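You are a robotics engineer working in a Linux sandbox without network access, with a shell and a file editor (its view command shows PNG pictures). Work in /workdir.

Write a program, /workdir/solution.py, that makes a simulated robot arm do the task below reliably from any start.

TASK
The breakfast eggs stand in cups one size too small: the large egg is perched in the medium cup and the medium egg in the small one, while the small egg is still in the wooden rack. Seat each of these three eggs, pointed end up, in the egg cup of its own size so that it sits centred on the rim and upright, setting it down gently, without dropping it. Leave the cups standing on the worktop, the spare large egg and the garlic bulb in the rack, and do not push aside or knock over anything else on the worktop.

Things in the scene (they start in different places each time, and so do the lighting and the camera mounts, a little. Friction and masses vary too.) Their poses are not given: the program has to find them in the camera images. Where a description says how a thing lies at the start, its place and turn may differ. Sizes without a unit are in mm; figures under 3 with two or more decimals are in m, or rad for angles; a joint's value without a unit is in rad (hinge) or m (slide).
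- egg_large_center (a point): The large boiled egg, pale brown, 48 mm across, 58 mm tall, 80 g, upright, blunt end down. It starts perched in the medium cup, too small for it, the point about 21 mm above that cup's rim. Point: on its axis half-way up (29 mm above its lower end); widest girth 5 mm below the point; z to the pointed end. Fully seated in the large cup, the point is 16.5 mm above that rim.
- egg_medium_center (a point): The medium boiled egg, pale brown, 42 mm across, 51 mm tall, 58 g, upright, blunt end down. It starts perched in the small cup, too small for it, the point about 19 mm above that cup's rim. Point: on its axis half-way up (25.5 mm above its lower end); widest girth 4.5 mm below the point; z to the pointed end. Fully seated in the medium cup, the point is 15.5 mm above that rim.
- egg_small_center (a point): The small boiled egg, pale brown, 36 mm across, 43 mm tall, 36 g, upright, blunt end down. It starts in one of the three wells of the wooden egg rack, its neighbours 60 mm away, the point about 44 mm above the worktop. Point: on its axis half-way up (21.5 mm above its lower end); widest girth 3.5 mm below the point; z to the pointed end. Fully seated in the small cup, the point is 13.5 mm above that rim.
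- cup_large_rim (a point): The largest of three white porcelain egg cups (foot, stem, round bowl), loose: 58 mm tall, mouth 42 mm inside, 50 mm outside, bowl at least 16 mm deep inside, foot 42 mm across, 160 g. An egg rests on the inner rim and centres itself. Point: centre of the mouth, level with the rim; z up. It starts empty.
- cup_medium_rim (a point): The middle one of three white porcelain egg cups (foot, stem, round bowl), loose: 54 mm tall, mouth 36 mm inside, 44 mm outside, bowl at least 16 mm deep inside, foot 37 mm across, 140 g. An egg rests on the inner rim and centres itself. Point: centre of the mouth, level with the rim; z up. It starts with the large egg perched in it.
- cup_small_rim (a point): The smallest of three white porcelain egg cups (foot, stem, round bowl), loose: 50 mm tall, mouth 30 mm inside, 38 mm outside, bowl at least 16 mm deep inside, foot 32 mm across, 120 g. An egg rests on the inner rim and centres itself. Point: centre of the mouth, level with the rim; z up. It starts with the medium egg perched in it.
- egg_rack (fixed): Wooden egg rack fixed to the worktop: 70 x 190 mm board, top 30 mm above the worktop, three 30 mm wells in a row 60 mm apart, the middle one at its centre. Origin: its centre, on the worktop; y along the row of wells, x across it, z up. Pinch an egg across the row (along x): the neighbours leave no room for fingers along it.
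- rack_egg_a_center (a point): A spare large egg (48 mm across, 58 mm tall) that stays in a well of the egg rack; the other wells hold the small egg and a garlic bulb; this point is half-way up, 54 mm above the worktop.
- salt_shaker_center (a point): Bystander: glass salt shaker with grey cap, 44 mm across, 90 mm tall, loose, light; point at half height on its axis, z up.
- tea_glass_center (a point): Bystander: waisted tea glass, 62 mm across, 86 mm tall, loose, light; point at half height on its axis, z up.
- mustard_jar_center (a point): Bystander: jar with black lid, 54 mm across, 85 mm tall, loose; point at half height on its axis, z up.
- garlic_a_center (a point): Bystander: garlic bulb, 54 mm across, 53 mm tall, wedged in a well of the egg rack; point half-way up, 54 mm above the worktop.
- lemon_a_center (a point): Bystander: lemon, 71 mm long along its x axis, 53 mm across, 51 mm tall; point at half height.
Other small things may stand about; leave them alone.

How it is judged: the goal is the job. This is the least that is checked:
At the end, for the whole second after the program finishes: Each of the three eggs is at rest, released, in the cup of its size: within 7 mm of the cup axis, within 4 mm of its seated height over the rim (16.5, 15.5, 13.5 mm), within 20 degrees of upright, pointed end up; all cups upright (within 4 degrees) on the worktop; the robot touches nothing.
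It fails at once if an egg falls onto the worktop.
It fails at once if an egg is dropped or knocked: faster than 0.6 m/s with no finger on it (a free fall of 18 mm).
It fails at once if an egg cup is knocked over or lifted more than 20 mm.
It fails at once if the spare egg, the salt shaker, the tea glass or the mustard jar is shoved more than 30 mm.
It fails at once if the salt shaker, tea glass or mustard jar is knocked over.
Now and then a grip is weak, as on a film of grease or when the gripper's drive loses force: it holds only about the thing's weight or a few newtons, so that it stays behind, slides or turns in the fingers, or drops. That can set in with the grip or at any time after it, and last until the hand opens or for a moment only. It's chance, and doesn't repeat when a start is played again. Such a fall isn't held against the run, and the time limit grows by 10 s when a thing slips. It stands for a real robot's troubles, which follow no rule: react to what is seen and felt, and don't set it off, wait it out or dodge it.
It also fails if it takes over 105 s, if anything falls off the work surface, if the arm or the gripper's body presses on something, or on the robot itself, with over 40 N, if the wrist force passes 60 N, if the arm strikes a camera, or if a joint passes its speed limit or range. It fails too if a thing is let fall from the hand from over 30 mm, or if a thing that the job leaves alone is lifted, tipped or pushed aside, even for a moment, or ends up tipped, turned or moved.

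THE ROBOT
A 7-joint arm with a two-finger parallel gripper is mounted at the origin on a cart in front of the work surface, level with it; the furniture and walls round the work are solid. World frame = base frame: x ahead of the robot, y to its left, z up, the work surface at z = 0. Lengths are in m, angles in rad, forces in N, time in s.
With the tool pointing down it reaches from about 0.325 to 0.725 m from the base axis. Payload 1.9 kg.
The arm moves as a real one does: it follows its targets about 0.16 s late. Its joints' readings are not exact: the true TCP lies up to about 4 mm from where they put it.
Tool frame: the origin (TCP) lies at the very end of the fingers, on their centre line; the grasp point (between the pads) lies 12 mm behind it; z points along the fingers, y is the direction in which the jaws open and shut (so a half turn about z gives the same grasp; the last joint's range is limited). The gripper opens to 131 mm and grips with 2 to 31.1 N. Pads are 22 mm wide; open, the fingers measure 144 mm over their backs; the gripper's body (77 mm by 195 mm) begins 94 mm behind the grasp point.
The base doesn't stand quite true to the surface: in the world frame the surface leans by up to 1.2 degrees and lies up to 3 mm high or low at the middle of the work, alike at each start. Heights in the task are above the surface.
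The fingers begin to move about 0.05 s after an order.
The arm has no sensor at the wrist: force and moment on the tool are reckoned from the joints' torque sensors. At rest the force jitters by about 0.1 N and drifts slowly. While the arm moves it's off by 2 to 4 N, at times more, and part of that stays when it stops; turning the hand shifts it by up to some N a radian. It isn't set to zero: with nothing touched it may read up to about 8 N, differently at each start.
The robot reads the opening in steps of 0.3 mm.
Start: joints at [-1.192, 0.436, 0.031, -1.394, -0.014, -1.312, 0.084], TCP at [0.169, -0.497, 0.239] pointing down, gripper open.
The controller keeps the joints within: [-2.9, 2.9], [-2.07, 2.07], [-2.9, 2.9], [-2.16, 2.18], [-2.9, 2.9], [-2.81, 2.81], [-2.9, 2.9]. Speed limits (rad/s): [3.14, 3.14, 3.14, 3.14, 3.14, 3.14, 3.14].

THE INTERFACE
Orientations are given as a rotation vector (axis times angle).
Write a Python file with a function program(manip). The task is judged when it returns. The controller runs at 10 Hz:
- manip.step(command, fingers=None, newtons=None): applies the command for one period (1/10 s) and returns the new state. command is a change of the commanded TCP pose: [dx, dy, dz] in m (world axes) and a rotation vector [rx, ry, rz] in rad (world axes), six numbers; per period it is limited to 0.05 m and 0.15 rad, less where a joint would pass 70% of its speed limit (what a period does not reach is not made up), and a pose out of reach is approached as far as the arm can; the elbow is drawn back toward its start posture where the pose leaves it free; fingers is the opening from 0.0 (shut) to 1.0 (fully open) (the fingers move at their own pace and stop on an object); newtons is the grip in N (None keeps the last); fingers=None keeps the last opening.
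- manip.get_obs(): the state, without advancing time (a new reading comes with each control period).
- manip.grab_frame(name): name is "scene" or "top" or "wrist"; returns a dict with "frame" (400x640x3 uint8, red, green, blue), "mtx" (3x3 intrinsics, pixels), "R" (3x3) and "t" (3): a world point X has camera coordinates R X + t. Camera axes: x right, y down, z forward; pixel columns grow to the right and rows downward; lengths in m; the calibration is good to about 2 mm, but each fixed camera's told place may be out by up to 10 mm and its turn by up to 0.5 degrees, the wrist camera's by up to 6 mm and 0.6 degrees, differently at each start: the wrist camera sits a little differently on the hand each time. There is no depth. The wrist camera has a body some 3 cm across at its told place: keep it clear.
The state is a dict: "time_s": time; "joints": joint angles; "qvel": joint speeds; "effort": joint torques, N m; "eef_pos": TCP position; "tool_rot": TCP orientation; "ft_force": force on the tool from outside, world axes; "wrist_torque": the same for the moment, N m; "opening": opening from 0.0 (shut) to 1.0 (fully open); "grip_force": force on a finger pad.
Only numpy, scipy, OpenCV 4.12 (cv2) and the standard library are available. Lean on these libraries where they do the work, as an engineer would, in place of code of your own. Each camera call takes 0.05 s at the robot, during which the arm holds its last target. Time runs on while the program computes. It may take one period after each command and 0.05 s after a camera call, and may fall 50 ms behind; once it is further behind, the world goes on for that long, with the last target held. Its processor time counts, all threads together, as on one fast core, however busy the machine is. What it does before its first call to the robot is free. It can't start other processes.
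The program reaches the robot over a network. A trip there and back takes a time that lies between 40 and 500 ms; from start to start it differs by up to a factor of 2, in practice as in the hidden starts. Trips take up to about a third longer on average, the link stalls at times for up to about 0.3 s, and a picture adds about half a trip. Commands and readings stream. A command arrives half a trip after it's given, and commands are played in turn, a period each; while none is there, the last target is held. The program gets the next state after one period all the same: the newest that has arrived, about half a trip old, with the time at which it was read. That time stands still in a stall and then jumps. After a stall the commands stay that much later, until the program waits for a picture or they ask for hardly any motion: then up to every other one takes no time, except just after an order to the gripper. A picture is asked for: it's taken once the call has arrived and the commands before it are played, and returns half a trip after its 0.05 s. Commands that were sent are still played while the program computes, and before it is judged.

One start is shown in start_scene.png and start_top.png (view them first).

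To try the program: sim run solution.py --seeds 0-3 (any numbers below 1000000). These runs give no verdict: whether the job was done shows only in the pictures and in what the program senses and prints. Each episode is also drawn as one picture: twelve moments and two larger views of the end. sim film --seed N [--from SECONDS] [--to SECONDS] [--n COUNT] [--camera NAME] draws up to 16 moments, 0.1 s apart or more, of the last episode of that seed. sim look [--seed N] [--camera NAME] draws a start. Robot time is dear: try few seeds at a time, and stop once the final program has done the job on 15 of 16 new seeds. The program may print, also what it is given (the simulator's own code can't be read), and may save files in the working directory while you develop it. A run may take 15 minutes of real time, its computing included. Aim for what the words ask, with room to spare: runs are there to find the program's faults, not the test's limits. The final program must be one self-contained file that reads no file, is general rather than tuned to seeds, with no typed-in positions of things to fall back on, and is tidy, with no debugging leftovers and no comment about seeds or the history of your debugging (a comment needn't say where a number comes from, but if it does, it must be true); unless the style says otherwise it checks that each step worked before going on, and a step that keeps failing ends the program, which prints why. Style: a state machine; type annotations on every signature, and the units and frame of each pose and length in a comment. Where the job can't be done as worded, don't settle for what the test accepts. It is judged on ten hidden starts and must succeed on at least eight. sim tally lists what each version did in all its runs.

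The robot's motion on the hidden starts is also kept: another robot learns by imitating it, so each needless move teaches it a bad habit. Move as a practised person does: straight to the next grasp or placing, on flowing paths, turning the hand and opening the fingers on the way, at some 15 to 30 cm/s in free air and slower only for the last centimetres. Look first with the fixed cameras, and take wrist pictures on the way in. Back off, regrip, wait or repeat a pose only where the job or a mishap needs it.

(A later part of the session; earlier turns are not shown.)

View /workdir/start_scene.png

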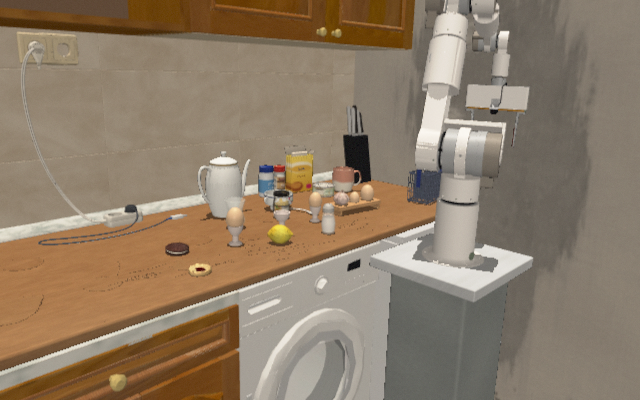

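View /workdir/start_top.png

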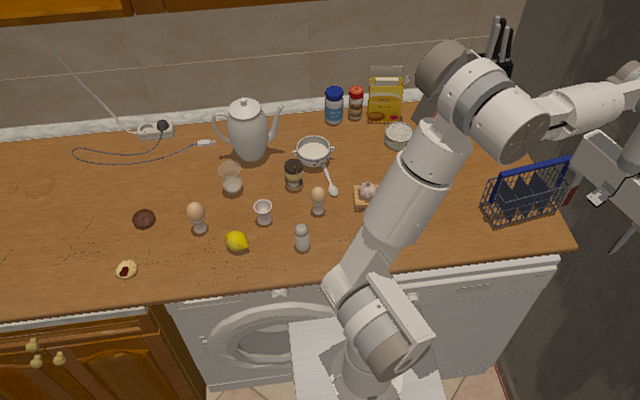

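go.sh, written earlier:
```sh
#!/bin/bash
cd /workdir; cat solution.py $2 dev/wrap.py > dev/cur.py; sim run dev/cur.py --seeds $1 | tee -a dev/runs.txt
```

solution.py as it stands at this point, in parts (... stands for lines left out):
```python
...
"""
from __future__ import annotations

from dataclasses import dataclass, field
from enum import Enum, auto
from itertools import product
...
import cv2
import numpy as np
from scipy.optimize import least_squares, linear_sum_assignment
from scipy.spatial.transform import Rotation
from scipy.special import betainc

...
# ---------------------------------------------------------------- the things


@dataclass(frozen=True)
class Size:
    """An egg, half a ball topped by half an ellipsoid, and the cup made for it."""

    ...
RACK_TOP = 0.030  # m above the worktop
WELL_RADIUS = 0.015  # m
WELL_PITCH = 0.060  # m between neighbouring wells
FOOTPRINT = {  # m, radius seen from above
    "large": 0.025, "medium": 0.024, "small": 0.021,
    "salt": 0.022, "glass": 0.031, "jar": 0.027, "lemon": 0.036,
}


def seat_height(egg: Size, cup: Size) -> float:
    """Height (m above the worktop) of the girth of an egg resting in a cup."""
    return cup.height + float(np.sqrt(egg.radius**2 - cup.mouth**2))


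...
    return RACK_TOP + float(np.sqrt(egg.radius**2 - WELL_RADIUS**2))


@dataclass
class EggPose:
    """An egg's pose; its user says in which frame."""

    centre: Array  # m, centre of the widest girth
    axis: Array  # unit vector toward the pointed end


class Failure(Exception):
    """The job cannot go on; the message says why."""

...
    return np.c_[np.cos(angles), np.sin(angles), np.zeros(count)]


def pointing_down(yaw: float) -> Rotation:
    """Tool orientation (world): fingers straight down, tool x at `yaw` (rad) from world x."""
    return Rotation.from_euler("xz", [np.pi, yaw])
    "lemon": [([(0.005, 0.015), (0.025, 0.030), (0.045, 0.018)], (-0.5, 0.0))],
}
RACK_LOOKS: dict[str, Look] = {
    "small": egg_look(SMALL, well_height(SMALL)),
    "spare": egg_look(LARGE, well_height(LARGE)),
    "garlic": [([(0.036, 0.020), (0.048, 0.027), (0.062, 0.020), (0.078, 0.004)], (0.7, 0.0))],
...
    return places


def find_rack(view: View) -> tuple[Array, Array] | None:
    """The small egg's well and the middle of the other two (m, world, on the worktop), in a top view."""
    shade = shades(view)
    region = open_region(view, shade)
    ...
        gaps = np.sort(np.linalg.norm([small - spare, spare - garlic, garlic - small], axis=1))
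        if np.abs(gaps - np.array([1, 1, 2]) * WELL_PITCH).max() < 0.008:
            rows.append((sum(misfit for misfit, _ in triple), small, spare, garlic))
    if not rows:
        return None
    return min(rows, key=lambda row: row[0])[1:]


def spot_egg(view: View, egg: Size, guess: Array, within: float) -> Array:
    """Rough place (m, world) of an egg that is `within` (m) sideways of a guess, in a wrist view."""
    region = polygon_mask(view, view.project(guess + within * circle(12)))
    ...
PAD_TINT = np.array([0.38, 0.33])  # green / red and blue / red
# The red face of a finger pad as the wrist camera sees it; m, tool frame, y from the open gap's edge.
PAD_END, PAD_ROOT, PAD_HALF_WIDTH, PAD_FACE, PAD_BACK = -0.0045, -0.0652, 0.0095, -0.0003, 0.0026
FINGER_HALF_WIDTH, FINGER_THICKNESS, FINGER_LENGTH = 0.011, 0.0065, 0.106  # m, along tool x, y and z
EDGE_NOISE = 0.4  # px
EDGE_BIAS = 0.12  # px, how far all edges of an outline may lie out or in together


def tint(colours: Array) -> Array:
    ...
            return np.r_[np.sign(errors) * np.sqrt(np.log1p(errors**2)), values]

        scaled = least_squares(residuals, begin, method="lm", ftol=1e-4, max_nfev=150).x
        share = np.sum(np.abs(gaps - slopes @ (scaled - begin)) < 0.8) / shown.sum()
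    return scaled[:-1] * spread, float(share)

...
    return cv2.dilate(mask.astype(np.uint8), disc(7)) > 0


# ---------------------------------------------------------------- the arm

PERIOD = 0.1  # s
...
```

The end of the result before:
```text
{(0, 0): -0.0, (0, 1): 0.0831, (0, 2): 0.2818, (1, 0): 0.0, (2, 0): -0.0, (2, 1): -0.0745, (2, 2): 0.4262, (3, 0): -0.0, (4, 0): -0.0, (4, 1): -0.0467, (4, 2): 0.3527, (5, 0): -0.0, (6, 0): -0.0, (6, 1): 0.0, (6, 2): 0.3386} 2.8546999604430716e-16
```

```bash
cd /workdir; python3 - <<'E'
s=open('solution.py').read()
head=s[:s.index("# ---------------------------------------------------------------- the arm")]
def rep(a,b):
    global head
    assert head.count(a)==1,a
    head=head.replace(a,b)
rep("from dataclasses import dataclass, field","from collections import Counter\nfrom dataclasses import dataclass")
a=head.index("FOOTPRINT = {"); b=head.index("\n\ndef seat_height")
head=head[:a]+'''BULK = {  # m: radius and height of an upright cylinder round each thing; a cup is taken with an egg in it
    "large": (0.025, 0.104), "medium": (0.024, 0.104), "small": (0.021, 0.095),
    "salt": (0.022, 0.090), "glass": (0.031, 0.086), "jar": (0.027, 0.085), "lemon": (0.036, 0.051),
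    "well": (0.018, 0.066), "spare": (0.024, 0.083), "garlic": (0.027, 0.081),
}
CUPS = {size.name: size for size in (LARGE, MEDIUM, SMALL)}
'''+head[b:]
a=head.index("def pointing_down"); b=head.index("@dataclass\nclass Pose")
head=head[:a]+'''def flat_distance(a: Array, b: Array) -> float:
    """Distance (m) between two points of the world frame, seen from above."""
    return float(np.linalg.norm(a[:2] - b[:2]))


'''+head[b:]
rep('''    "small": egg_look(SMALL, well''','''    "well": egg_look(SMALL, well''')
rep('''def find_rack(view: View) -> tuple[Array, Array] | None:
    """The small egg's well and the middle of the other two (m, world, on the worktop), in a top view."""''','''def find_rack(view: View) -> dict[str, Array]:
    """Places (m, world) of the small egg's well, the spare egg and the garlic in a top view, if all show."""''')
rep('''    if not rows:
        return None
    return min(rows, key=lambda row: row[0])[1:]
''','''    return dict(zip(RACK_LOOKS, min(rows, key=lambda row: row[0])[1:])) if rows else {}
''')
rep('''def spot_egg(view''','''def cylinder_mask(view: View, cylinders: Array) -> Array:
    """Mask of the pixels that upright cylinders cover; a row is x, y, radius and height (m, world)."""
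    mask = np.zeros(view.image.shape[:2], bool)
    for x, y, radius, height in cylinders:
        ring = [x, y, 0.0] + radius * circle(12)
        mask |= polygon_mask(view, view.project(np.vstack([ring, ring + height * UP])))
    return mask


def find_other_things(views: list[View], known: Array) -> Array:
    """Cylinders (rows as above) round whatever stands on the worktop in all top views besides the known ones."""
    grid = np.stack(np.meshgrid(np.arange(0.30, 0.86, 0.01), np.arange(-0.65, 0.70, 0.01)), -1).reshape(-1, 2)
    levels = np.arange(0.005, 0.23, 0.01)  # m, world z
    filled = np.ones((len(levels), len(grid)), bool)
    for view in views:
        solid = (np.abs(shades(view)[..., 0]) > 0.3) & ~cylinder_mask(view, known + [0, 0, 0.004, 0.004])
        pixels = view.project(np.array([np.c_[grid, np.full(len(grid), z)] for z in levels])).astype(np.float32)
        filled &= cv2.remap(solid.astype(np.uint8), pixels, None, cv2.INTER_NEAREST) > 0
    heights = 0.01 * np.cumprod(filled, axis=0).sum(0)
    return np.c_[grid, 0.007 + 0.07 * heights, heights][heights > 0]  # tall things may overhang their foot


def find_loose_eggs(view: View, egg: Size, known: Array) -> list[Array]:
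    """Places (m, world) where an egg may lie on the worktop, clear of the known cylinders; likeliest first."""
    shade = shades(view)
    ball = Size(egg.name, 1.08 * egg.radius, 1.08 * egg.radius, 0.0, 0.0, 0.0, 0.0)
    region = reach_region(view) & ~cylinder_mask(view, known)
    misfit = misfit_map(view, shade, egg_look(ball, ANCHOR), region, tile=160)
    pixels = sorted(dips(misfit, 0.45), key=lambda pixel: misfit[pixel[1], pixel[0]])
    return [view.on_plane(pixel, egg.radius) for pixel in pixels[:4]]


def spot_egg(view''')
rep('''        share = np.sum(np.abs(gaps - slopes @ (scaled - begin)) < 0.8) / shown.sum()''','''        share = np.sum(np.exp(-((gaps - slopes @ (scaled - begin)) / 1.0) ** 2)) / shown.sum()''')
rep("EDGE_BIAS = 0.12","EDGE_BIAS = 0.15")
rep("FINGER_HALF_WIDTH, FINGER_THICKNESS, FINGER_LENGTH = 0.011, 0.0065, 0.106  # m, along tool x, y and z\n","")
rep("class Failure(","FINGER_HALF_WIDTH, FINGER_THICKNESS, FINGER_LENGTH = 0.011, 0.0065, 0.106  # m, along tool x, y and z\n\n\nclass Failure(")
rep("    axis: Array  # unit vector toward the pointed end\n\n\nFINGER","    axis: Array  # unit vector toward the pointed end\n\n\nFINGER")
tail='''# ---------------------------------------------------------------- the hand and its paths

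# A stance is a TCP pose as five numbers: x, y, z (m, world), yaw and pitch (rad). At pitch 0 the
# fingers point straight down and tool x points along the yaw; pitch turns the hand about its jaws' axis.
Stance = Array
PERIOD = 0.1  # s
FULL_GAP = 0.131  # m between the open pads
SPEED = 0.27  # m/s in free air
TURN_SPEED = 1.2  # rad/s
INNER_REACH = 0.37  # m from the base axis; paths bend to keep outside it
SHOULDER, UPPER_ARM, FOREARM, HAND = 0.282, 0.426, 0.353, 0.339  # m: height above the base, then link lengths


def orientation(yaw: float, pitch: float) -> Rotation:
    """The tool's orientation (world) at a yaw and a pitch (rad)."""
    return Rotation.from_euler("ZXY", [yaw, np.pi, pitch])


def pose_of(stance: Stance) -> Pose:
    """The TCP pose (world) of a stance."""
    return Pose(stance[:3], orientation(*stance[3:]))


def within_reach(tool: Pose) -> bool:
    """Whether the arm can take a TCP pose (world) well clear of its joint limits and singular postures."""
    wrist = tool.outward(-HAND * UP) - SHOULDER * UP
    span = np.linalg.norm(wrist)
    if not 0.38 < span < 0.76:
        return False
    slope = np.arcsin(wrist[2] / span) - np.arccos((span**2 + FOREARM**2 - UPPER_ARM**2) / (2 * span * FOREARM))
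    forearm = Rotation.from_euler("ZY", [np.arctan2(wrist[1], wrist[0]), np.pi / 2 - slope])
    roll, bend, twist = (forearm.inv() * tool.rot * Rotation.from_rotvec(np.pi * UP)).as_euler("ZYZ")
    return bool(abs(roll) < 1.4 and 0.35 < bend < 2.4 and abs(twist) < 2.5)


def hand_points(gap: float) -> Array:
    """Points (m, tool) over the outside of the fingers, `gap` (m) apart, the body, the camera and the wrist."""
    back = gap / 2 + FINGER_THICKNESS
    return np.array([
        *product((-FINGER_HALF_WIDTH, FINGER_HALF_WIDTH), (-back, back), np.linspace(0, -FINGER_LENGTH, 7)),
        *product((-0.039, 0, 0.039), np.linspace(-0.098, 0.098, 7), (-FINGER_LENGTH, -0.17)),
        *product((0.056, 0.092), (-0.006, 0.035), (-0.16, -0.2)),
        *product((-0.045, 0.045), (-0.045, 0.045), (-0.22, -0.28, -HAND)),
    ])


def room_for(points: Array, cylinders: Array) -> float:
    """The least distance (m) from points to cylinders, sideways or above; all in the world frame."""
    sideways = cdist(points[:, :2], cylinders[:, :2]) - cylinders[:, 2]
    return float(np.maximum(sideways, points[:, 2:] - cylinders[:, 3]).min())


def eased(steps: int, rise: float = 3.0, fall: float = 3.0) -> Array:
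    """Progress from 0 to 1, a row a step, of a smooth move; a greater `fall` ends it more slowly."""
    return betainc(rise, fall, np.arange(1, steps + 1) / steps)[:, None]


def cruising(seconds: float) -> Array:
    """Progress from 0 to 1, a row a step, of a move that would take `seconds` (s) at its top speed."""
    speeds = np.convolve(np.ones(int(seconds / PERIOD) + 1), np.hanning(7)[1:-1])
    return (np.cumsum(speeds) / speeds.sum())[:, None]


def overlap(start: Stance, first: Array, second: Array, delay: int) -> Array:
    """Stances, a row a step, of two moves away from a stance; the second begins `delay` steps later."""
    steps = max(len(first), delay + len(second))
    path = start + np.pad(first, ((0, steps - len(first)), (0, 0)), mode="edge")
    path[delay:] += np.pad(second, ((0, steps - delay - len(second)), (0, 0)), mode="edge")
    return path


def path_over(start: Stance, goal: Stance) -> Array:
    """Stances that rise to the goal's height if need be and, nearly there, sweep across to the goal."""
    rise = np.r_[0, 0, max(goal[2] - start[2], 0.0), 0, 0]
    change = goal - start - rise
    up = eased(int(3.5 + 40 * rise[2]))
    on = cruising(max(np.linalg.norm(change[:3]) / SPEED, np.linalg.norm(change[3:]) / TURN_SPEED))
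    sweep = on * change
    sweep[:, 2] *= on[:, 0] ** 2  # stay high for as long as possible
    track = start[:2] + sweep[:, :2]
    radii = np.linalg.norm(track, axis=1)
    sweep[:, :2] += 4 * on * (1 - on) * max(min(INNER_REACH, radii[0], radii[-1]) - radii.min(), 0.0) * unit(track)
    return overlap(start, up * rise, sweep, int(np.argmax((1 - up) * rise[2] < 0.035)))


def path_down(start: Stance, goal: Stance, steps: int) -> Array:
    """Stances that line up over the goal early and come down on it, ever more slowly, in so many steps."""
    drop = (goal - start) * [0, 0, 1, 0, 0]
    change = goal - start - drop
    lining_up = int(3 + np.linalg.norm(change[:2]) / 0.012 + np.linalg.norm(change[3:]) / 0.08)
    return overlap(start, eased(lining_up, 2, 2) * change, eased(steps, 2, 4) * drop, lining_up - 3)


class Arm:
    """The robot, with the stance it was last sent to."""

    def __init__(self, manip: Any) -> None:
        self.manip = manip
        self.state = self.earlier = manip.get_obs()
        self.sent = self.pose()  # world: where the commands so far add up to
        heading = self.sent.rot.apply([1.0, 0.0, 0.0])
        self.stance: Stance = np.r_[self.sent.pos, np.arctan2(heading[1], heading[0]), 0.0]
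        self.mount = Pose(np.zeros(3), Rotation.identity())  # the wrist camera as told, tool frame
        self.mount_error = np.zeros(6)  # m in the tool frame, then rad about the camera's axes

    def pose(self) -> Pose:
        """The TCP pose as read (world)."""
        return Pose(np.array(self.state["eef_pos"]), Rotation.from_rotvec(self.state["tool_rot"]))

    def gap(self) -> float:
        """The distance (m) between the pads, as read."""
        return self.state["opening"] * FULL_GAP

    def force(self) -> Array:
        """The force on the tool (N, world), with its drifting offset."""
        return np.array(self.state["ft_force"])

    def at_rest(self) -> bool:
        """Whether the last two readings show the TCP all but still."""
        elapsed = self.state["time_s"] - self.earlier["time_s"]
        return bool(np.linalg.norm(self.pose().pos - self.earlier["eef_pos"]) < 0.006 * elapsed)

    def step(self, stance: Stance | None = None, gap: float | None = None, grip: float | None = None) -> None:
        """Spend one period going to a stance, a finger gap (m) and a grip (N); None keeps each as it is."""
        command = np.zeros(6)
        if stance is not None:
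            pose = pose_of(stance)
            command = np.r_[pose.pos - self.sent.pos, (pose.rot * self.sent.rot.inv()).as_rotvec()]
            self.stance, self.sent = stance, pose
        self.earlier, self.state = self.state, self.manip.step(command, None if gap is None else gap / FULL_GAP, grip)

    def follow(self, path: Array, alarm: Callable[[], bool] | None = None, gap: float | None = None) -> bool:
        """Run along stances, setting the gap (m) half-way; False if the alarm cut that short."""
        for i, stance in enumerate(path):
            self.step(stance, gap if i == len(path) // 2 else None)
            if alarm is not None and alarm():
                return False
        return True

    def wait_for(self, condition: Callable[[], bool], seconds: float) -> bool:
        """Hold still until a condition is met, for `seconds` (s) at most."""
        for _ in range(round(seconds / PERIOD)):
            if condition():
                return True
            self.step()
        return condition()

    def confirm_stance(self) -> None:
        """If the arm comes to rest short of its stance, count the next commands from where it is."""
        def arrived() -> bool:
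            tool = self.pose()
            return np.linalg.norm(tool.pos - self.sent.pos) < 0.003 and (tool.rot * self.sent.rot.inv()).magnitude() < 0.02

        if not self.wait_for(arrived, 0.8):
            self.sent = self.pose()
            self.stance = np.r_[self.sent.pos, self.stance[3:]]

    def look(self, camera: str) -> View:
        """A picture with its camera's told pose (world)."""
        shot = self.manip.grab_frame(camera)
        self.state = self.manip.get_obs()
        axes = np.array(shot["R"]).T
        return View(shot["frame"].astype(np.float32), np.array(shot["mtx"]), axes, -axes @ shot["t"])

    def calibrate(self) -> bool:
        """With the arm still and the fingers open, take up its pose and find how the wrist camera sits."""
        view = self.look("wrist")
        self.sent = self.pose()
        self.stance = np.r_[self.sent.pos, self.stance[3:]]
        self.mount = Pose(self.sent.inward(view.eye), self.sent.rot.inv() * Rotation.from_matrix(view.axes))
        error = measure_mount(self.on_hand(view), self.gap())
        if error is not None:
            self.mount_error = error
        return error is not None

    def on_hand(self, view: View) -> View:
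        """A wrist picture with its camera as told in the tool frame."""
        return View(view.image, view.intrinsics, self.mount.rot.as_matrix(), self.mount.pos)

    def look_from_wrist(self) -> tuple[View, Pose]:
        """A wrist picture in the tool frame, and the TCP pose (world) at which it was taken."""
        view = self.look("wrist")
        rot = Rotation.from_matrix(view.axes) * self.mount.rot.inv()
        return remounted(self.on_hand(view), self.mount_error), Pose(view.eye - rot.apply(self.mount.pos), rot)


# ---------------------------------------------------------------- what is known of the worktop


class Worktop:
    """The worktop's plane and the things on it, as far as they have been seen."""

    def __init__(self) -> None:
        self.places: dict[str, Array] = {}  # m, world
        self.measured: set[str] = set()  # the things whose places come from the wrist camera
        self.top_views: list[View] = []  # world, as told
        self.top_error = np.zeros(3)  # m, world: to be added to what the top camera gives
        self.others = np.zeros((0, 4))  # cylinders round things without a name
        self.weights = np.diag(1 / np.array([0.004, 0.01, 0.01]) ** 2)  # of the height (m) and the two slopes
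        self.evidence = np.zeros(3)

    def level(self, place: Array) -> tuple[float, float]:
        """The worktop's world z (m) under a place, and how uncertain that is (m)."""
        terms = np.r_[1.0, place[0] - 0.5, place[1]]
        gain = np.linalg.solve(self.weights, terms)
        return float(gain @ self.evidence), float(np.sqrt(gain @ terms))

    def add_level(self, place: Array) -> None:
        """Take in a point (m, world) of the worktop that the wrist camera has measured."""
        terms = np.r_[1.0, place[0] - 0.5, place[1]]
        self.weights += np.outer(terms, terms) / 0.001**2
        self.evidence += terms * place[2] / 0.001**2

    def above(self, place: Array, height: float) -> Array:
        """The point (m, world) at a height (m) above the worktop at a place."""
        return np.r_[place[:2], self.level(place)[0] + height]

    def locate(self, name: str, place: Array) -> None:
        """Take in a thing's measured place (m, world); the first one also shows the top camera's error."""
        if not self.measured:
            self.top_error = (place - self.places[name]) * [1, 1, 0]
            self.places = {key: value + self.top_error for key, value in self.places.items()}
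        self.places[name] = place
        self.measured.add(name)

    def cylinders(self, without: tuple[str | None, ...] = ()) -> Array:
        """Cylinders round the named things; a row is x, y, radius and height (m, world)."""
        rows = [(*place[:2], *BULK[name]) for name, place in self.places.items() if name not in without]
        if "well" not in without:
            rows += [(*self.places[name][:2], 0.042, RACK_TOP) for name in RACK_LOOKS if name in self.places]
        return np.array(rows)

    def obstacles(self, place: Array, without: str | None) -> Array:
        """Cylinders round all that stands near a place (m, world), but for one named thing."""
        near = np.linalg.norm(self.others[:, :2] - place[:2], axis=1) < 0.05 + 2 * self.others[:, 3]
        return np.vstack([self.cylinders((without,)), self.others[near]])

    def map_other_things(self) -> None:
        """Find the things without a name, which matter once the hand has to lean or reach low."""
        shift = Pose(self.top_error, Rotation.identity())
        self.others = find_other_things([view.carried(shift) for view in self.top_views], self.cylinders())


# ---------------------------------------------------------------- the job

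HOVER = 0.142  # m, world z of the TCP: a carried egg clears everything that stands about
LOOKOUT = 0.25  # m, world z of the TCP in a search
GRASP_DEPTH = 0.0065  # m from the finger tips back to the egg's girth
JAW_PLAY = 0.008  # m between each open pad and the egg
SQUEEZE = 0.006  # m by which the fingers are told to close on the egg, so they stay apart if it is lost
PRESS = 0.0008  # m by which the egg is set down past its seat, so that it touches before it is let go
GRIP = 12.0  # N
BUMP = 9.0  # N, a change of force that means contact even while the arm moves
ROOM = 0.020  # m round the hand that is room enough
LEAST_ROOM = 0.004  # m round the hand below which a grasp is not tried
YAW_RANGE = 2.2  # rad the hand may turn either way from facing out from the base
MOST_PITCH = 0.88  # rad
UPRIGHT = np.radians(11)  # rad an egg may lean and count as upright
LYING = np.radians(99)  # rad from upright at which an egg rests on the worktop
SEEN = 0.5  # share of an outline that has to be found
TRIES = 8  # times a state may be entered for one egg


class State(Enum):
    SURVEY = auto()
    REACH = auto()
    GRASP = auto()
    CARRY = auto()
    SET_DOWN = auto()
    RELEASE = auto()
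    SEARCH = auto()
    LEAVE = auto()
    DONE = auto()


def leaning(angle: float, count: int) -> list[Array]:
    """Unit vectors (world) at an angle (rad) from upright, spread evenly round it."""
    return list(np.cos(angle) * UP + np.sin(angle) * circle(count))


def resting_height(egg: Size, holder: str | None) -> float:
    """Height (m above the worktop) of an egg's girth in a cup, in the rack's well, or (None) lying free."""
    if holder is None:
        return egg.radius + 0.0006
    return well_height(egg) if holder == "well" else seat_height(egg, CUPS[holder])


class Job:
    """The state machine: each state's method does its step, checks it and names the next state."""

    def __init__(self, manip: Any) -> None:
        self.arm = Arm(manip)
        self.worktop = Worktop()
        self.todo = [LARGE, MEDIUM, SMALL]  # each egg frees the cup for the next
        self.holders: dict[Size, str | None] = {LARGE: "medium", MEDIUM: "small", SMALL: "well"}
        self.strayed: EggPose | None = None  # world: the present egg, once a mishap has moved it
        self.held = EggPose(np.zeros(3), -UP)  # tool frame
        self.held_gap = 0.0  # m between the pads on the egg
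        self.goal: Stance = self.arm.stance  # of the next grasp or setting down
        self.entries: Counter[tuple[State, int]] = Counter()

    def run(self) -> None:
        """Go from state to state until the job is done."""
        steps = {State.SURVEY: self.survey, State.REACH: self.reach, State.GRASP: self.grasp,
                 State.CARRY: self.carry, State.SET_DOWN: self.set_down, State.RELEASE: self.release,
                 State.SEARCH: self.search, State.LEAVE: self.leave}
        state = State.SURVEY
        while state is not State.DONE:
            self.entries[state, len(self.todo)] += 1
            if self.entries[state, len(self.todo)] > TRIES:
                raise Failure(f"the step {state.name} keeps failing")
            state = steps[state]()

    @property
    def egg(self) -> Size:
        """The egg being moved."""
        return self.todo[0]

    @property
    def open_gap(self) -> float:
        """The gap (m) between the pads that lets them pass the egg."""
        return 2 * (self.egg.radius + JAW_PLAY)

    def report(self, message: str) -> None:
        """Print a message with the time."""
        print(f"{self.arm.state['time_s']:5.1f} s: {message}")

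    # ------------------------------------------------------------ seeing and feeling

    def resting_in(self, holder: str) -> EggPose:
        """The pose (world) of the present egg standing in a cup or in the well."""
        return EggPose(self.worktop.above(self.worktop.places[holder], resting_height(self.egg, holder)), UP)

    def look_from_top(self) -> View:
        """A top picture (world, as told), searched for the rack until that is found."""
        view = self.arm.look("top")
        self.worktop.top_views.append(view)
        if "well" not in self.worktop.places:
            self.worktop.places |= {name: place + self.worktop.top_error for name, place in find_rack(view).items()}
        return view

    def find_egg(self, view: View, place: Array, holder: str | None, axes: list[Array]) -> EggPose | None:
        """The present egg (world), if a wrist view shows it at rest near a place (m) with its axis near one given."""
        centre = self.worktop.above(place, resting_height(self.egg, holder))
        start = spot_egg(view, self.egg, centre, 0.02 if holder in self.worktop.measured else 0.035)
        # Against the bright rack an egg looks a little small, so there its height is left to the worktop's plane.
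        depth = 0.0005 if holder == "well" else np.hypot(self.worktop.level(place)[1], 0.001)
        lean = 0.04 if self.strayed is None else 0.25
        fits = [measure_egg(view, self.egg, EggPose(centre, axis), np.array([0.02, 0.02, depth]), lean, start)
                for axis in axes]
        pose, share = max(fits, key=lambda fit: fit[1])
        self.report(f"DBG egg {pose} {[round(f[1],2) for f in fits]} moved {pose.centre-centre}")
        if share < SEEN or abs(pose.centre[2] - centre[2]) > 3 * depth + 0.002:
            return None
        if holder is None:  # from above only the heading shows well
            return EggPose(pose.centre, np.cos(LYING) * UP + np.sin(LYING) * unit(pose.axis * [1, 1, 0]))
        return pose

    def is_seated(self, pose: EggPose) -> bool:
        """Whether the present egg (world) sits centred and upright in its own cup."""
        seat = self.resting_in(self.egg.name)
        return (flat_distance(pose.centre, seat.centre) < 0.005 and abs(pose.centre[2] - seat.centre[2]) < 0.004
                and angle_between(pose.axis, UP) < UPRIGHT)

    def grip_is_weak(self) -> bool:
        """Whether the pads press with much less than the force ordered."""
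        return self.arm.state["grip_force"] < 0.7 * GRIP

    def egg_is_lost(self) -> bool:
        """Whether the fingers have closed past the egg."""
        return self.arm.gap() < self.held_gap - SQUEEZE / 2

    # ------------------------------------------------------------ choosing stances

    def choose_stance(self, place: Array, holder: str | None,
                      options: list[tuple[float, float, Array, float]]) -> tuple[Stance, Array]:
        """The best stance that has the egg's girth at a place (m, world), and that girth in the tool frame (m).

        An option is a yaw and a pitch (rad), the girth in the tool frame (m), and a cost of its own.
        """
        bearing = np.arctan2(place[1], place[0])
        points, obstacles = hand_points(self.open_gap), self.worktop.obstacles(place, holder)
        ranked = []
        for yaw, pitch, girth, cost in options:
            yaw = bearing + (yaw - bearing + np.pi) % (2 * np.pi) - np.pi
            rot = orientation(yaw, pitch)
            tool = Pose(place - rot.apply(girth), rot)
            room = room_for(tool.outward(points), obstacles)
            if abs(yaw - bearing) < YAW_RANGE and room > LEAST_ROOM:
                cost += 150 * max(ROOM - room, 0) + 0.6 * abs(yaw - self.arm.stance[3]) + 0.5 * (yaw - bearing) ** 2
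                ranked.append((cost, np.r_[tool.pos, yaw, pitch], girth, room))
        for _, stance, girth, room in sorted(ranked, key=lambda entry: entry[0]):
            if within_reach(pose_of(stance)) and within_reach(pose_of(np.r_[stance[:2], HOVER, stance[3:]])):
                self.report(f"DBG stance {stance} room {room:.3f}")
                return stance, girth
        raise Failure(f"the hand has no room or reach for the {self.egg.name} egg at {np.round(place, 3)}")

    def any_yaw(self) -> Array:
        """Yaws (rad) all the way round, beginning with the hand's own."""
        return self.arm.stance[3] + np.linspace(0, 2 * np.pi, 48, endpoint=False)

    def plan_grasp(self, pose: EggPose) -> Stance:
        """The stance in which to take the egg at a pose (world); notes how it will then lie in the hand."""
        holder, lean = self.holders[self.egg], angle_between(pose.axis, UP)
        girth = -GRASP_DEPTH * UP
        if holder == "well":
            row = self.worktop.places["spare"] - self.worktop.places["garlic"]
            options = [(np.arctan2(row[1], row[0]) + half, 0.0, girth, 0.0) for half in (0, np.pi)]
        elif lean < UPRIGHT:
            options = [(yaw, 0.0, girth, 0.0) for yaw in self.any_yaw()]
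        else:
            # The jaws go across the egg's axis, and grasp and setting down share the turn that rights it.
            options = []
            for side, skew, pitch in product((1, -1), (0, -0.2, 0.2, -0.4, 0.4), np.linspace(0, MOST_PITCH, 6)):
                slant = min(abs(lean - pitch), MOST_PITCH) / MOST_PITCH
                offset = slant * np.array([-side * 0.003, 0, 0.002])  # keeps the lower finger corner off the rim
                options.append((np.arctan2(side * pose.axis[1], side * pose.axis[0]) + skew, -side * pitch,
                                girth + offset, 6 * abs(skew) + pitch + 5 * max(lean - pitch - MOST_PITCH, 0)))
        stance, girth = self.choose_stance(pose.centre, holder, options)
        self.held = EggPose(girth, pose_of(stance).rot.inv().apply(pose.axis))
        return stance

    def righting_pitch(self) -> float:
        """The pitch (rad) at which the held egg would point up."""
        pitch = float(np.arctan2(self.held.axis[0], -self.held.axis[2]))
        return pitch if abs(pitch) > 0.7 * UPRIGHT else 0.0

    def plan_setting_down(self) -> Stance:
        """The stance in which the held egg sits in its cup, as upright as the room there allows."""
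        wanted = self.righting_pitch()
        pitches = np.unique(np.clip(wanted, -MOST_PITCH, MOST_PITCH) * np.array([1.0, 0.8, 0.6]))
        options = [(yaw, pitch, self.held.centre, 12 * abs(wanted - pitch))
                   for yaw, pitch in product(self.any_yaw(), pitches)]
        return self.choose_stance(self.resting_in(self.egg.name).centre - PRESS * UP, self.egg.name, options)[0]

    def hover_over(self, stance: Stance, alarm: Callable[[], bool] | None = None, gap: float | None = None) -> bool:
        """Go to the hovering height above a stance, setting the gap (m) on the way; False if the alarm stops it."""
        return self.arm.follow(path_over(self.arm.stance, np.r_[stance[:2], HOVER, stance[3:]]), alarm, gap)

    # ------------------------------------------------------------ the states

    def survey(self) -> State:
        """Find the cups and the bystanders from above, and calibrate the wrist camera."""
        self.arm.step()
        view = self.arm.look("top")
        self.worktop.top_views.append(view)
        self.worktop.places = find_standing_things(view)
        if not CUPS.keys() <= self.worktop.places.keys():
            self.report("the three cups are not all to be seen")
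            return State.SURVEY
        if not self.arm.calibrate():
            self.report("the finger pads are not clear in the wrist picture")
            return State.SURVEY
        return State.REACH

    def reach(self) -> State:
        """Go over the egg, turning and opening the hand on the way, and measure it."""
        egg, holder = self.egg, self.holders[self.egg]
        if holder == "well" and holder not in self.worktop.places:
            return State.SEARCH
        expected = self.strayed or self.resting_in(holder)
        stance = self.plan_grasp(expected)
        self.hover_over(stance, gap=self.open_gap)
        view, tool = self.arm.look_from_wrist()
        axes = [expected.axis]
        if self.strayed is not None:
            axes += leaning(LYING if holder is None else 0.8, 6)
        seen = self.find_egg(view.carried(tool), expected.centre, holder, axes)
        if seen is None:
            self.report(f"the {egg.name} egg is not where it was expected")
            return State.SEARCH
        self.arm.confirm_stance()
        if self.strayed is None:
            self.worktop.locate(holder, seen.centre - resting_height(egg, holder) * UP)
            if holder != "well":
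                self.worktop.add_level(self.worktop.places[holder])
        else:
            self.strayed = seen
            if self.is_seated(seen):
                return self.next_egg()
            if flat_distance(seen.centre, expected.centre) > 0.004 or angle_between(seen.axis, expected.axis) > 0.2:
                return State.REACH
        self.goal = np.r_[seen.centre - pose_of(stance).rot.apply(self.held.centre), stance[3:]]
        return State.GRASP

    def grasp(self) -> State:
        """Come down round the egg and close on it."""
        egg, arm = self.egg, self.arm
        free = arm.force()
        height = arm.stance[2] - self.goal[2]
        if height > 0.001 and not arm.follow(path_down(arm.stance, self.goal, int(6 + 40 * height)),
                                             lambda: np.linalg.norm(arm.force() - free) > BUMP):
            self.report(f"the fingers met something beside the {egg.name} egg")
            return self.start_again()
        arm.step(gap=2 * egg.radius - SQUEEZE, grip=GRIP)
        if "well" not in self.worktop.places:
            self.look_from_top()
        arm.wait_for(lambda: arm.gap() < 2 * egg.radius + 0.003, 1.2)
        arm.wait_for(lambda: not self.grip_is_weak(), 0.2)
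        self.held_gap = arm.gap()
        self.report(f"DBG grip {arm.gap():.4f} {arm.state['grip_force']:.1f} err {arm.pose().pos-self.goal[:3]} F {arm.force()-free}")
        if abs(self.held_gap - 2 * egg.radius) > 0.003:
            self.report(f"the fingers did not close on the {egg.name} egg's girth")
            return self.start_again()
        return self.regrip() if self.grip_is_weak() else State.CARRY

    def carry(self) -> State:
        """Lift the egg, sweep over to its cup, and measure both there."""
        egg, arm = self.egg, self.arm
        taken_at, stance = arm.stance, self.plan_setting_down()

        def trouble() -> bool:
            return self.egg_is_lost() or (self.grip_is_weak() and arm.stance[2] < taken_at[2] + 0.02)

        if not self.hover_over(stance, trouble):
            if self.egg_is_lost():
                return self.lost_egg()
            arm.follow(arm.stance + eased(3) * (taken_at - arm.stance))
            arm.wait_for(arm.at_rest, 0.6)
            return self.regrip()
        view, tool = arm.look_from_wrist()
        if self.egg_is_lost():
            return self.lost_egg()
        held, share = measure_egg(view, egg, self.held, np.array([0.004, 0.001, 0.003]), 0.15)
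        self.report(f"DBG held {held} {share:.2f} gap {arm.gap():.4f}")
        if share > SEEN:
            turned = angle_between(held.axis, self.held.axis) > UPRIGHT
            self.held = held
            if turned:
                self.report(f"the {egg.name} egg has turned in the fingers")
                stance = self.plan_setting_down()
        cup = self.worktop.above(self.worktop.places[egg.name], 0.0)
        sideways = 0.002 if egg.name in self.worktop.measured else 0.01
        spread = np.array([sideways, sideways, self.worktop.level(cup)[1] / 2])
        seen, share = measure_cup(view.carried(tool), egg, cup, spread, hand_mask(view, egg, self.held))
        self.report(f"DBG cup {seen} {share:.2f} moved {seen - cup}")
        if share > SEEN:
            if egg.name not in self.worktop.measured:
                self.worktop.add_level(seen)
            self.worktop.locate(egg.name, seen)
        elif egg.name not in self.worktop.measured:
            self.report(f"the {egg.name} cup is not clear in the wrist picture")
            return State.CARRY
        arm.confirm_stance()
        seat = self.resting_in(egg.name).centre - PRESS * UP
        self.goal = np.r_[seat - pose_of(stance).rot.apply(self.held.centre), stance[3:]]
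        return State.SET_DOWN

    def set_down(self) -> State:
        """Lower the egg until it sits on the rim."""
        arm = self.arm
        free = arm.force()

        def pressing() -> bool:
            return arm.force()[2] - free[2] > BUMP / 2

        def seated() -> bool:
            return arm.pose().pos[2] < self.goal[2] + 1.5 * PRESS or pressing()

        arm.follow(path_down(arm.stance, self.goal, 11), lambda: self.egg_is_lost() or (pressing() and arm.pose().pos[2] < self.goal[2] + 0.015))
        arm.wait_for(lambda: self.egg_is_lost() or seated(), 0.8)
        self.report(f"DBG down {arm.pose().pos - self.goal[:3]} {arm.force() - free}")
        return self.lost_egg() if self.egg_is_lost() else State.RELEASE

    def release(self) -> State:
        """Open the fingers and check that the egg sits centred and upright."""
        egg, arm = self.egg, self.arm
        placed = EggPose(self.resting_in(egg.name).centre, arm.sent.rot.apply(self.held.axis))
        self.holders[egg] = egg.name
        arm.step(gap=self.open_gap)
        if "well" not in self.worktop.places:
            self.look_from_top()
        if not arm.wait_for(lambda: arm.gap() > 2 * egg.radius + 0.001, 1.2):
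            return State.RELEASE
        view, tool = arm.look_from_wrist()
        seen, share = measure_egg(view.carried(tool), egg, placed, np.full(3, 0.003), 0.2)
        self.report(f"DBG seated {seen.centre - placed.centre} {np.degrees(angle_between(seen.axis, UP)):.1f} {seen.axis} {share:.2f}")
        if share > SEEN and self.is_seated(seen):
            return self.next_egg()
        self.report(f"the {egg.name} egg does not sit upright in its cup yet")
        self.strayed = seen if share > SEEN else placed
        self.worktop.map_other_things()
        return State.REACH

    def search(self) -> State:
        """Look from higher up for a lost egg, or for the rack; from somewhere else each further time."""
        egg, arm, worktop = self.egg, self.arm, self.worktop
        attempt = self.entries[State.SEARCH, len(self.todo)]
        bearing = np.arctan2(arm.stance[1], arm.stance[0])
        spot = arm.stance[:2]
        if attempt > 1:
            bearing = (0.6, 0.0, -0.5)[(attempt + 1) % 3]
            spot = 0.5 * np.array([np.cos(bearing), np.sin(bearing)])
        arm.follow(path_over(arm.stance, np.r_[spot, LOOKOUT, bearing, 0.0]), gap=FULL_GAP)
        rack_was_missing = self.holders[egg] == "well" and "well" not in worktop.places
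        top = self.look_from_top().carried(Pose(worktop.top_error, Rotation.identity()))
        if rack_was_missing:
            return State.REACH if "well" in worktop.places else State.SEARCH
        view, tool = arm.look_from_wrist()
        view = view.carried(tool)
        self.strayed = self.strayed or self.resting_in(self.holders[egg])
        taken = [holder for other, holder in self.holders.items() if other is not egg]
        free = tuple(name for name in (*CUPS, "well") if name in worktop.places and name not in taken)
        known = worktop.cylinders(free)
        options = [(worktop.places[name], name, [UP, *leaning(0.8, 6)]) for name in free
                   if name == "well" or CUPS[name].mouth < egg.radius - 0.001]
        options += [(place, None, leaning(LYING, 6)) for place in find_loose_eggs(view, egg, known)]
        for place, holder, axes in options:
            seen = self.find_egg(view, place, holder, axes)
            if seen is not None:
                self.holders[egg], self.strayed = holder, seen
                worktop.map_other_things()
                return State.REACH
        return State.SEARCH

    def leave(self) -> State:
        """Lift the hand clear of the last egg."""
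        self.arm.follow(self.arm.stance + eased(7) * [0, 0, HOVER - self.arm.stance[2], 0, 0])
        self.report("all three eggs are seated")
        return State.DONE

    # ------------------------------------------------------------ ways on from a state

    def next_egg(self) -> State:
        """The present egg is seated."""
        self.report(f"the {self.egg.name} egg sits in its cup")
        self.todo.pop(0)
        self.strayed = None
        return State.REACH if self.todo else State.LEAVE

    def open_fingers(self) -> None:
        """Let go of the egg, and wait until the fingers are seen to part."""
        self.arm.step(gap=self.open_gap)
        self.arm.wait_for(lambda: self.arm.gap() > 2 * self.egg.radius + 0.004, 1.2)

    def regrip(self) -> State:
        """The grip is weak while the egg still rests where it was: take it anew."""
        self.report(f"the grip on the {self.egg.name} egg is weak; gripping again")
        self.open_fingers()
        return State.GRASP

    def start_again(self) -> State:
        """The grasp went wrong: look at the egg again from above."""
        self.open_fingers()
        self.strayed = self.strayed or self.resting_in(self.holders[self.egg])
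        return State.REACH

    def lost_egg(self) -> State:
        """The egg has left the fingers: look first in the cup or the well that was under it."""
        self.report(f"the {self.egg.name} egg has slipped from the fingers")
        place = self.arm.pose().pos
        self.arm.step(gap=self.open_gap)
        for holder in (self.egg.name, self.holders[self.egg]):
            if holder is not None and flat_distance(self.worktop.places[holder], place) < 0.025:
                self.holders[self.egg], self.strayed = holder, self.resting_in(holder)
                return State.REACH
        return State.SEARCH


def program(manip: Any) -> None:
    """Do the job, or print why it could not be done."""
    try:
        Job(manip).run()
    except Failure as failure:
        print(f"Stopped: {failure}")
'''
head=head.replace("from scipy.spatial.transform","from scipy.spatial.distance import cdist\nfrom scipy.spatial.transform")
open('solution.py','w').write(head+tail)
E
sed -i "s/^    finally:/    finally:\n        print('WEAK',[(round(o['time_s'],1),round(o['grip_force'],1)) for o,*_ in r.log if 0.3<o['grip_force']<8])/" dev/wrap.py
dev/go.sh 1-4
```

```text
seed 1: ran (27.95 s, 0.34 s of it while the program computed)
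  peaks (forces smoothed over 0.04 s; joint_speed as a share of its limit): {'wrist_N': 6.9, 'joint_speed': 0.21}
  printed:
      0.8 s: DBG stance [ 0.5012  0.0942  0.0634 -0.4581  0.    ] room 0.024
      4.0 s: DBG egg EggPose(centre=array([0.5169, 0.0858, 0.0675]), axis=array([ 0.0109, -0.012 ,  0.9999])) [0.91] moved [ 0.0157 -0.0084 -0.0024]
      6.2 s: DBG grip 0.0472 12.0 err [-0.0005 -0.0004  0.0001] F [-0.441  -0.0852  1.0047]
      6.2 s: DBG stance [ 0.5007  0.1685  0.06   -0.3272  0.    ] room 0.022
      7.6 s: DBG held EggPose(centre=array([ 0.0009, -0.    , -0.0076]), axis=array([ 0.0396, -0.0029, -0.9992])) 0.88 gap 0.0472
      7.6 s: DBG cup [ 0.4963  0.1712 -0.0021] 0.93 moved [-0.0044  0.0026  0.0002]
      8.9 s: DBG down [ 0.001  -0.0011  0.0017] [-0.7231 -1.5464  7.2313]
      9.4 s: DBG seated [ 0.0007 -0.0011  0.0009] 2.2 [ 0.0124 -0.037   0.9992] 0.88
      9.4 s: the large egg sits in its cup
      9.4 s: DBG stance [0.5134 0.4134 0.0559 0.0655 0.    ] room 0.073
     11.2 s: DBG egg EggPose(centre=array([0.5066, 0.4163, 0.0653]), axis=array([-0.0024,  0.001 ,  1.    ])) [0.89] moved [-0.0068  0.0029  0.0028]
     12.4 s: DBG grip 0.0412 11.4 err [-0.0001 -0.0002  0.0003] F [-0.1318  0.2985  2.1244]
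     12.4 s: DBG stance [0.5169 0.0858 0.0552 0.0655 0.    ] room 0.026
     14.7 s: DBG held EggPose(centre=array([-0.0002, -0.0002, -0.0052]), axis=array([ 0.0276,  0.0241, -0.9993])) 0.88 gap 0.0412
     14.7 s: DBG cup [ 0.5165  0.0858 -0.0026] 0.87 moved [-0.0003 -0.0001 -0.0003]
     16.0 s: DBG down [ 0.0006 -0.0006  0.0011] [-1.8885 -1.0417  2.5659]
     16.5 s: DBG seated [ 0.0005 -0.0008  0.0006] 2.3 [ 0.0234 -0.0326  0.9992] 0.86
     16.5 s: the medium egg sits in its cup
     16.5 s: DBG stance [ 0.4721 -0.3086  0.0283 -1.2321  0.    ] room 0.031
     18.9 s: DBG egg EggPose(centre=array([ 0.4738, -0.312 ,  0.0346]), axis=array([-0.0024, -0.0338,  0.9994])) [0.96] moved [ 0.0016 -0.0034 -0.0002]
     20.2 s: DBG grip 0.0353 11.4 err [-0.001  -0.001   0.0001] F [-0.1753  1.3285  0.0899]
     20.2 s: DBG stance [0.5066 0.4163 0.0528 0.0769 0.    ] room 0.073
     24.1 s: DBG held EggPose(centre=array([ 0.0007, -0.0001, -0.0102]), axis=array([ 0.0251, -0.0111, -0.9996])) 0.85 gap 0.0353
     24.1 s: DBG cup [ 0.5055  0.4167 -0.0007] 0.88 moved [-0.0012  0.0004 -0.0008]
     25.3 s: DBG down [ 0.0004 -0.0003  0.0011] [0.9284 1.8994 2.5786]
     25.8 s: DBG seated [ 0.001  -0.0008  0.    ] 1.9 [ 0.0307 -0.014   0.9994] 0.86
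     25.8 s: the small egg sits in its cup
     26.5 s: all three eggs are seated
    WEAK []
    LOG /workdir/data/r_2160757.pkl
seed 2: ran (27.71 s, 0.33 s of it while the program computed)
  peaks (forces smoothed over 0.04 s; joint_speed as a share of its limit): {'wrist_N': 9.73, 'joint_speed': 0.28}
  printed:
      0.8 s: DBG stance [ 0.5001  0.2242  0.0634 -0.1963  0.    ] room 0.020
      4.4 s: DBG egg EggPose(centre=array([0.4903, 0.2281, 0.0682]), axis=array([-0.0032,  0.0094,  1.    ])) [0.93] moved [-0.0097  0.0039 -0.0017]
      6.5 s: DBG grip 0.0472 12.0 err [-0.0002 -0.0005  0.0002] F [-1.1972 -1.3346 -0.9333]
      6.5 s: DBG stance [0.4154 0.3755 0.0605 1.2436 0.    ] room 0.019
      8.7 s: DBG held EggPose(centre=array([ 0.0004, -0.0001, -0.0074]), axis=array([ 0.0278,  0.0103, -0.9996])) 0.88 gap 0.0472
      8.7 s: DBG cup [ 0.4105  0.3733 -0.0017] 0.78 moved [-0.0049 -0.0023  0.0002]
      9.8 s: DBG down [ 0.0008 -0.0008  0.0031] [-0.8578 -0.164   6.1744]
     10.3 s: DBG seated [ 0.0007 -0.001   0.0025] 1.4 [0.0183 0.0166 0.9997] 0.85
     10.3 s: the large egg sits in its cup
     10.3 s: DBG stance [0.4793 0.0558 0.0569 0.72   0.    ] room 0.062
     12.5 s: DBG egg EggPose(centre=array([0.4814, 0.0546, 0.0638]), axis=array([ 0.0166, -0.0041,  0.9999])) [0.91] moved [ 0.0021 -0.0012  0.0004]
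     13.7 s: DBG grip 0.0412 11.4 err [0.0003 0.0002 0.0004] F [-0.0625  0.6367  0.1172]
     13.7 s: DBG stance [0.4903 0.2281 0.0561 0.5891 0.    ] room 0.016
     15.4 s: DBG held EggPose(centre=array([-0.0011, -0.0002, -0.0057]), axis=array([ 0.034 ,  0.0296, -0.999 ])) 0.83 gap 0.0412
     15.4 s: DBG cup [ 0.4907  0.2282 -0.0014] 0.88 moved [0.0004 0.0001 0.    ]
     16.7 s: DBG down [ 0.0005 -0.0002  0.0012] [-1.0044 -1.3419  3.3476]
     17.2 s: DBG seated [-0.0002 -0.0013  0.0004] 2.0 [ 0.0193 -0.0291  0.9994] 0.90
     17.2 s: the medium egg sits in its cup
     17.2 s: DBG stance [ 0.3858 -0.2445  0.0332 -1.7868  0.    ] room 0.032
     20.1 s: DBG egg EggPose(centre=array([ 0.3909, -0.2472,  0.039 ]), axis=array([-0.0269,  0.0142,  0.9995])) [0.9] moved [ 0.0051 -0.0027 -0.0007]
     21.4 s: DBG grip 0.0353 11.3 err [-0.0004  0.0001 -0.0001] F [-2.0628  1.0583  1.1635]
     21.4 s: DBG stance [ 0.4814  0.0546  0.0516 -0.4778  0.    ] room 0.054
     23.7 s: DBG held EggPose(centre=array([-0.0002, -0.0001, -0.0065]), axis=array([-0.0077, -0.0051, -1.    ])) 0.88 gap 0.0353
     23.7 s: DBG cup [ 0.4809  0.0563 -0.0011] 0.94 moved [-0.0006  0.0017 -0.0001]
     25.0 s: DBG down [ 0.     -0.0003  0.0005] [ 0.6863 -0.8539  0.8795]
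     25.6 s: DBG seated [-0.0005 -0.0009 -0.0011] 1.5 [-0.0081  0.0244  0.9997] 0.91
     25.6 s: the small egg sits in its cup
     26.3 s: all three eggs are seated
    WEAK []
    LOG /workdir/data/r_2160780.pkl
seed 3: ran (29.35 s, 0.37 s of it while the program computed)
  peaks (forces smoothed over 0.04 s; joint_speed as a share of its limit): {'wrist_N': 1.58, 'joint_speed': 0.19}
  printed:
      1.0 s: DBG stance [ 0.4501  0.0715  0.0634 -0.0654  0.    ] room 0.020
      4.2 s: DBG egg EggPose(centre=array([0.4501, 0.0804, 0.0708]), axis=array([ 0.0323, -0.0192,  0.9993])) [0.88] moved [0.     0.0089 0.0009]
      6.4 s: DBG grip 0.0472 12.0 err [-0.0002 -0.0003  0.0001] F [ 1.3005 -0.1384  0.7086]
      6.4 s: DBG stance [ 0.4987  0.1458  0.0632 -0.0654  0.    ] room 0.021
      8.0 s: DBG held EggPose(centre=array([-0.0001, -0.0001, -0.0053]), axis=array([ 0.0329,  0.0336, -0.9989])) 0.91 gap 0.0472
      8.0 s: DBG cup [ 0.5015  0.1479 -0.0003] 0.86 moved [ 0.0028  0.002  -0.0012]
      9.3 s: DBG down [ 0.0002 -0.0001  0.0008] [-0.5909 -0.4195  0.8752]
     10.1 s: DBG seated [ 0.0002 -0.0007 -0.0018] 1.6 [ 0.0244 -0.0132  0.9996] 0.88
     10.1 s: the large egg sits in its cup
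     10.1 s: DBG stance [0.4351 0.3895 0.0578 0.0655 0.    ] room 0.074
     12.2 s: DBG egg EggPose(centre=array([0.434 , 0.3907, 0.0666]), axis=array([ 0.0402, -0.0043,  0.9992])) [0.84] moved [-0.0012  0.0012  0.0023]
     13.5 s: DBG grip 0.0412 11.4 err [ 0.0001 -0.0001  0.0004] F [-0.3688 -0.1587  0.2962]
     13.5 s: DBG stance [0.4501 0.0804 0.058  0.0655 0.    ] room 0.028
     15.8 s: DBG held EggPose(centre=array([-0.0004, -0.0002, -0.0045]), axis=array([-0.0047,  0.0055, -1.    ])) 0.85 gap 0.0412
     15.8 s: DBG cup [ 0.4496  0.0811 -0.    ] 0.85 moved [-0.0005  0.0006 -0.0005]
     17.1 s: DBG down [ 0.0002 -0.0001  0.0008] [-1.7381  0.2431  0.9182]
     17.9 s: DBG seated [ 0.     -0.0011 -0.0013] 1.2 [-0.0116  0.0176  0.9998] 0.90
     17.9 s: the medium egg sits in its cup
     17.9 s: DBG stance [ 0.5266 -0.21    0.0325 -1.0462  0.    ] room 0.033
     20.1 s: DBG egg EggPose(centre=array([ 0.526 , -0.2114,  0.0387]), axis=array([-0.0016, -0.0213,  0.9998])) [0.91] moved [-0.0006 -0.0014 -0.0003]
     21.6 s: DBG grip 0.0353 11.3 err [-0.0008 -0.0003 -0.0004] F [-1.8846 -1.5277  1.8428]
     21.6 s: DBG stance [0.434  0.3907 0.0543 0.1319 0.    ] room 0.070
     25.0 s: DBG held EggPose(centre=array([ 0.0001, -0.0002, -0.0058]), axis=array([ 0.0344,  0.0188, -0.9992])) 0.91 gap 0.0353
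     25.0 s: DBG cup [0.4332 0.3909 0.001 ] 0.87 moved [-0.0008  0.0003 -0.0006]
     26.3 s: DBG down [ 0.0002 -0.0002  0.0009] [-0.1499 -1.2294  0.2536]
     27.1 s: DBG seated [ 0.0004 -0.0008 -0.0014] 0.6 [ 0.0095 -0.0017  1.    ] 0.89
     27.1 s: the small egg sits in its cup
     27.8 s: all three eggs are seated
    WEAK []
    LOG /workdir/data/r_2160798.pkl
seed 4: ran (28.92 s, 0.23 s of it while the program computed)
  peaks (forces smoothed over 0.04 s; joint_speed as a share of its limit): {'wrist_N': 7.48, 'joint_speed': 0.19}
  printed:
      1.0 s: DBG stance [ 0.524   0.1603  0.0634 -0.3272  0.    ] room 0.025
      4.8 s: DBG egg EggPose(centre=array([0.5427, 0.1671, 0.0674]), axis=array([ 0.0187, -0.0032,  0.9998])) [0.89] moved [ 0.0186  0.0068 -0.0024]
      7.0 s: DBG grip 0.0472 12.0 err [-0.0003 -0.0004  0.0001] F [ 0.5154 -1.5477 -0.0715]
      7.0 s: DBG stance [0.5152 0.3709 0.0596 0.0655 0.    ] room 0.064
      8.9 s: DBG held EggPose(centre=array([ 0.0004,  0.    , -0.0072]), axis=array([ 0.0398, -0.0042, -0.9992])) 0.91 gap 0.0472
      8.9 s: DBG cup [ 0.5113  0.3745 -0.003 ] 0.88 moved [-0.004   0.0036 -0.0003]
     10.2 s: DBG down [ 0.0012 -0.0007  0.0027] [-1.1477 -0.0761  5.8757]
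     11.0 s: DBG seated [ 0.0011 -0.0009  0.0019] 1.8 [ 0.0218 -0.0234  0.9995] 0.90
     11.0 s: the large egg sits in its cup
     11.0 s: DBG stance [0.4773 0.0683 0.0561 0.0655 0.    ] room 0.051
     13.3 s: DBG egg EggPose(centre=array([0.4767, 0.0662, 0.063 ]), axis=array([ 0.004 , -0.0179,  0.9998])) [0.88] moved [-0.0005 -0.0021  0.0004]
     14.6 s: DBG grip 0.0412 11.4 err [ 0.0004 -0.0001  0.0004] F [-0.468  -0.5406 -0.1689]
     14.6 s: DBG stance [0.5427 0.1671 0.0553 0.0655 0.    ] room 0.027
     16.2 s: DBG held EggPose(centre=array([-0.0005,  0.    , -0.0065]), axis=array([ 0.0376, -0.005 , -0.9993])) 0.88 gap 0.0412
     16.2 s: DBG cup [ 0.5425  0.1671 -0.0024] 0.91 moved [-0.0002 -0.     -0.0001]
     17.5 s: DBG down [ 0.0003 -0.0005  0.001 ] [2.0931 0.0674 1.2139]
     18.2 s: DBG seated [ 0.0001 -0.0008 -0.0001] 0.1 [-0.0009 -0.0016  1.    ] 0.84
     18.2 s: the medium egg sits in its cup
     18.2 s: DBG stance [ 0.4781 -0.2279  0.0328 -1.6359  0.    ] room 0.030
     20.8 s: DBG egg EggPose(centre=array([ 0.4824, -0.2344,  0.0388]), axis=array([-0.0195, -0.0123,  0.9997])) [0.93] moved [ 0.0043 -0.0065 -0.0005]
     22.2 s: DBG grip 0.0353 11.3 err [-0.0004  0.     -0.0003] F [-1.6324  1.1278  0.2861]
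     22.2 s: DBG stance [ 0.4767  0.0662  0.0509 -0.4578  0.    ] room 0.053
     24.6 s: DBG held EggPose(centre=array([ 0.0003, -0.0001, -0.0058]), axis=array([ 0.0045,  0.0088, -1.    ])) 0.87 gap 0.0353
     24.6 s: DBG cup [ 0.4766  0.0668 -0.0019] 0.95 moved [-0.0002  0.0006 -0.0001]
     25.9 s: DBG down [ 0.0003 -0.0005  0.0011] [-0.5838 -0.5291  3.3604]
     26.7 s: DBG seated [ 0.0003 -0.0007  0.0008] 1.4 [-0.0125 -0.022   0.9997] 0.85
     26.7 s: the small egg sits in its cup
     27.4 s: all three eggs are seated
    WEAK []
    LOG /workdir/data/r_2160792.pkl
seed 1 drawn, picture: /workdir/pics/film_9_1.png
seed 2 drawn, picture: /workdir/pics/film_9_2.png
seed 3 drawn, picture: /workdir/pics/film_9_3.png
seed 4 drawn, picture: /workdir/pics/film_9_4.png
4 run
```

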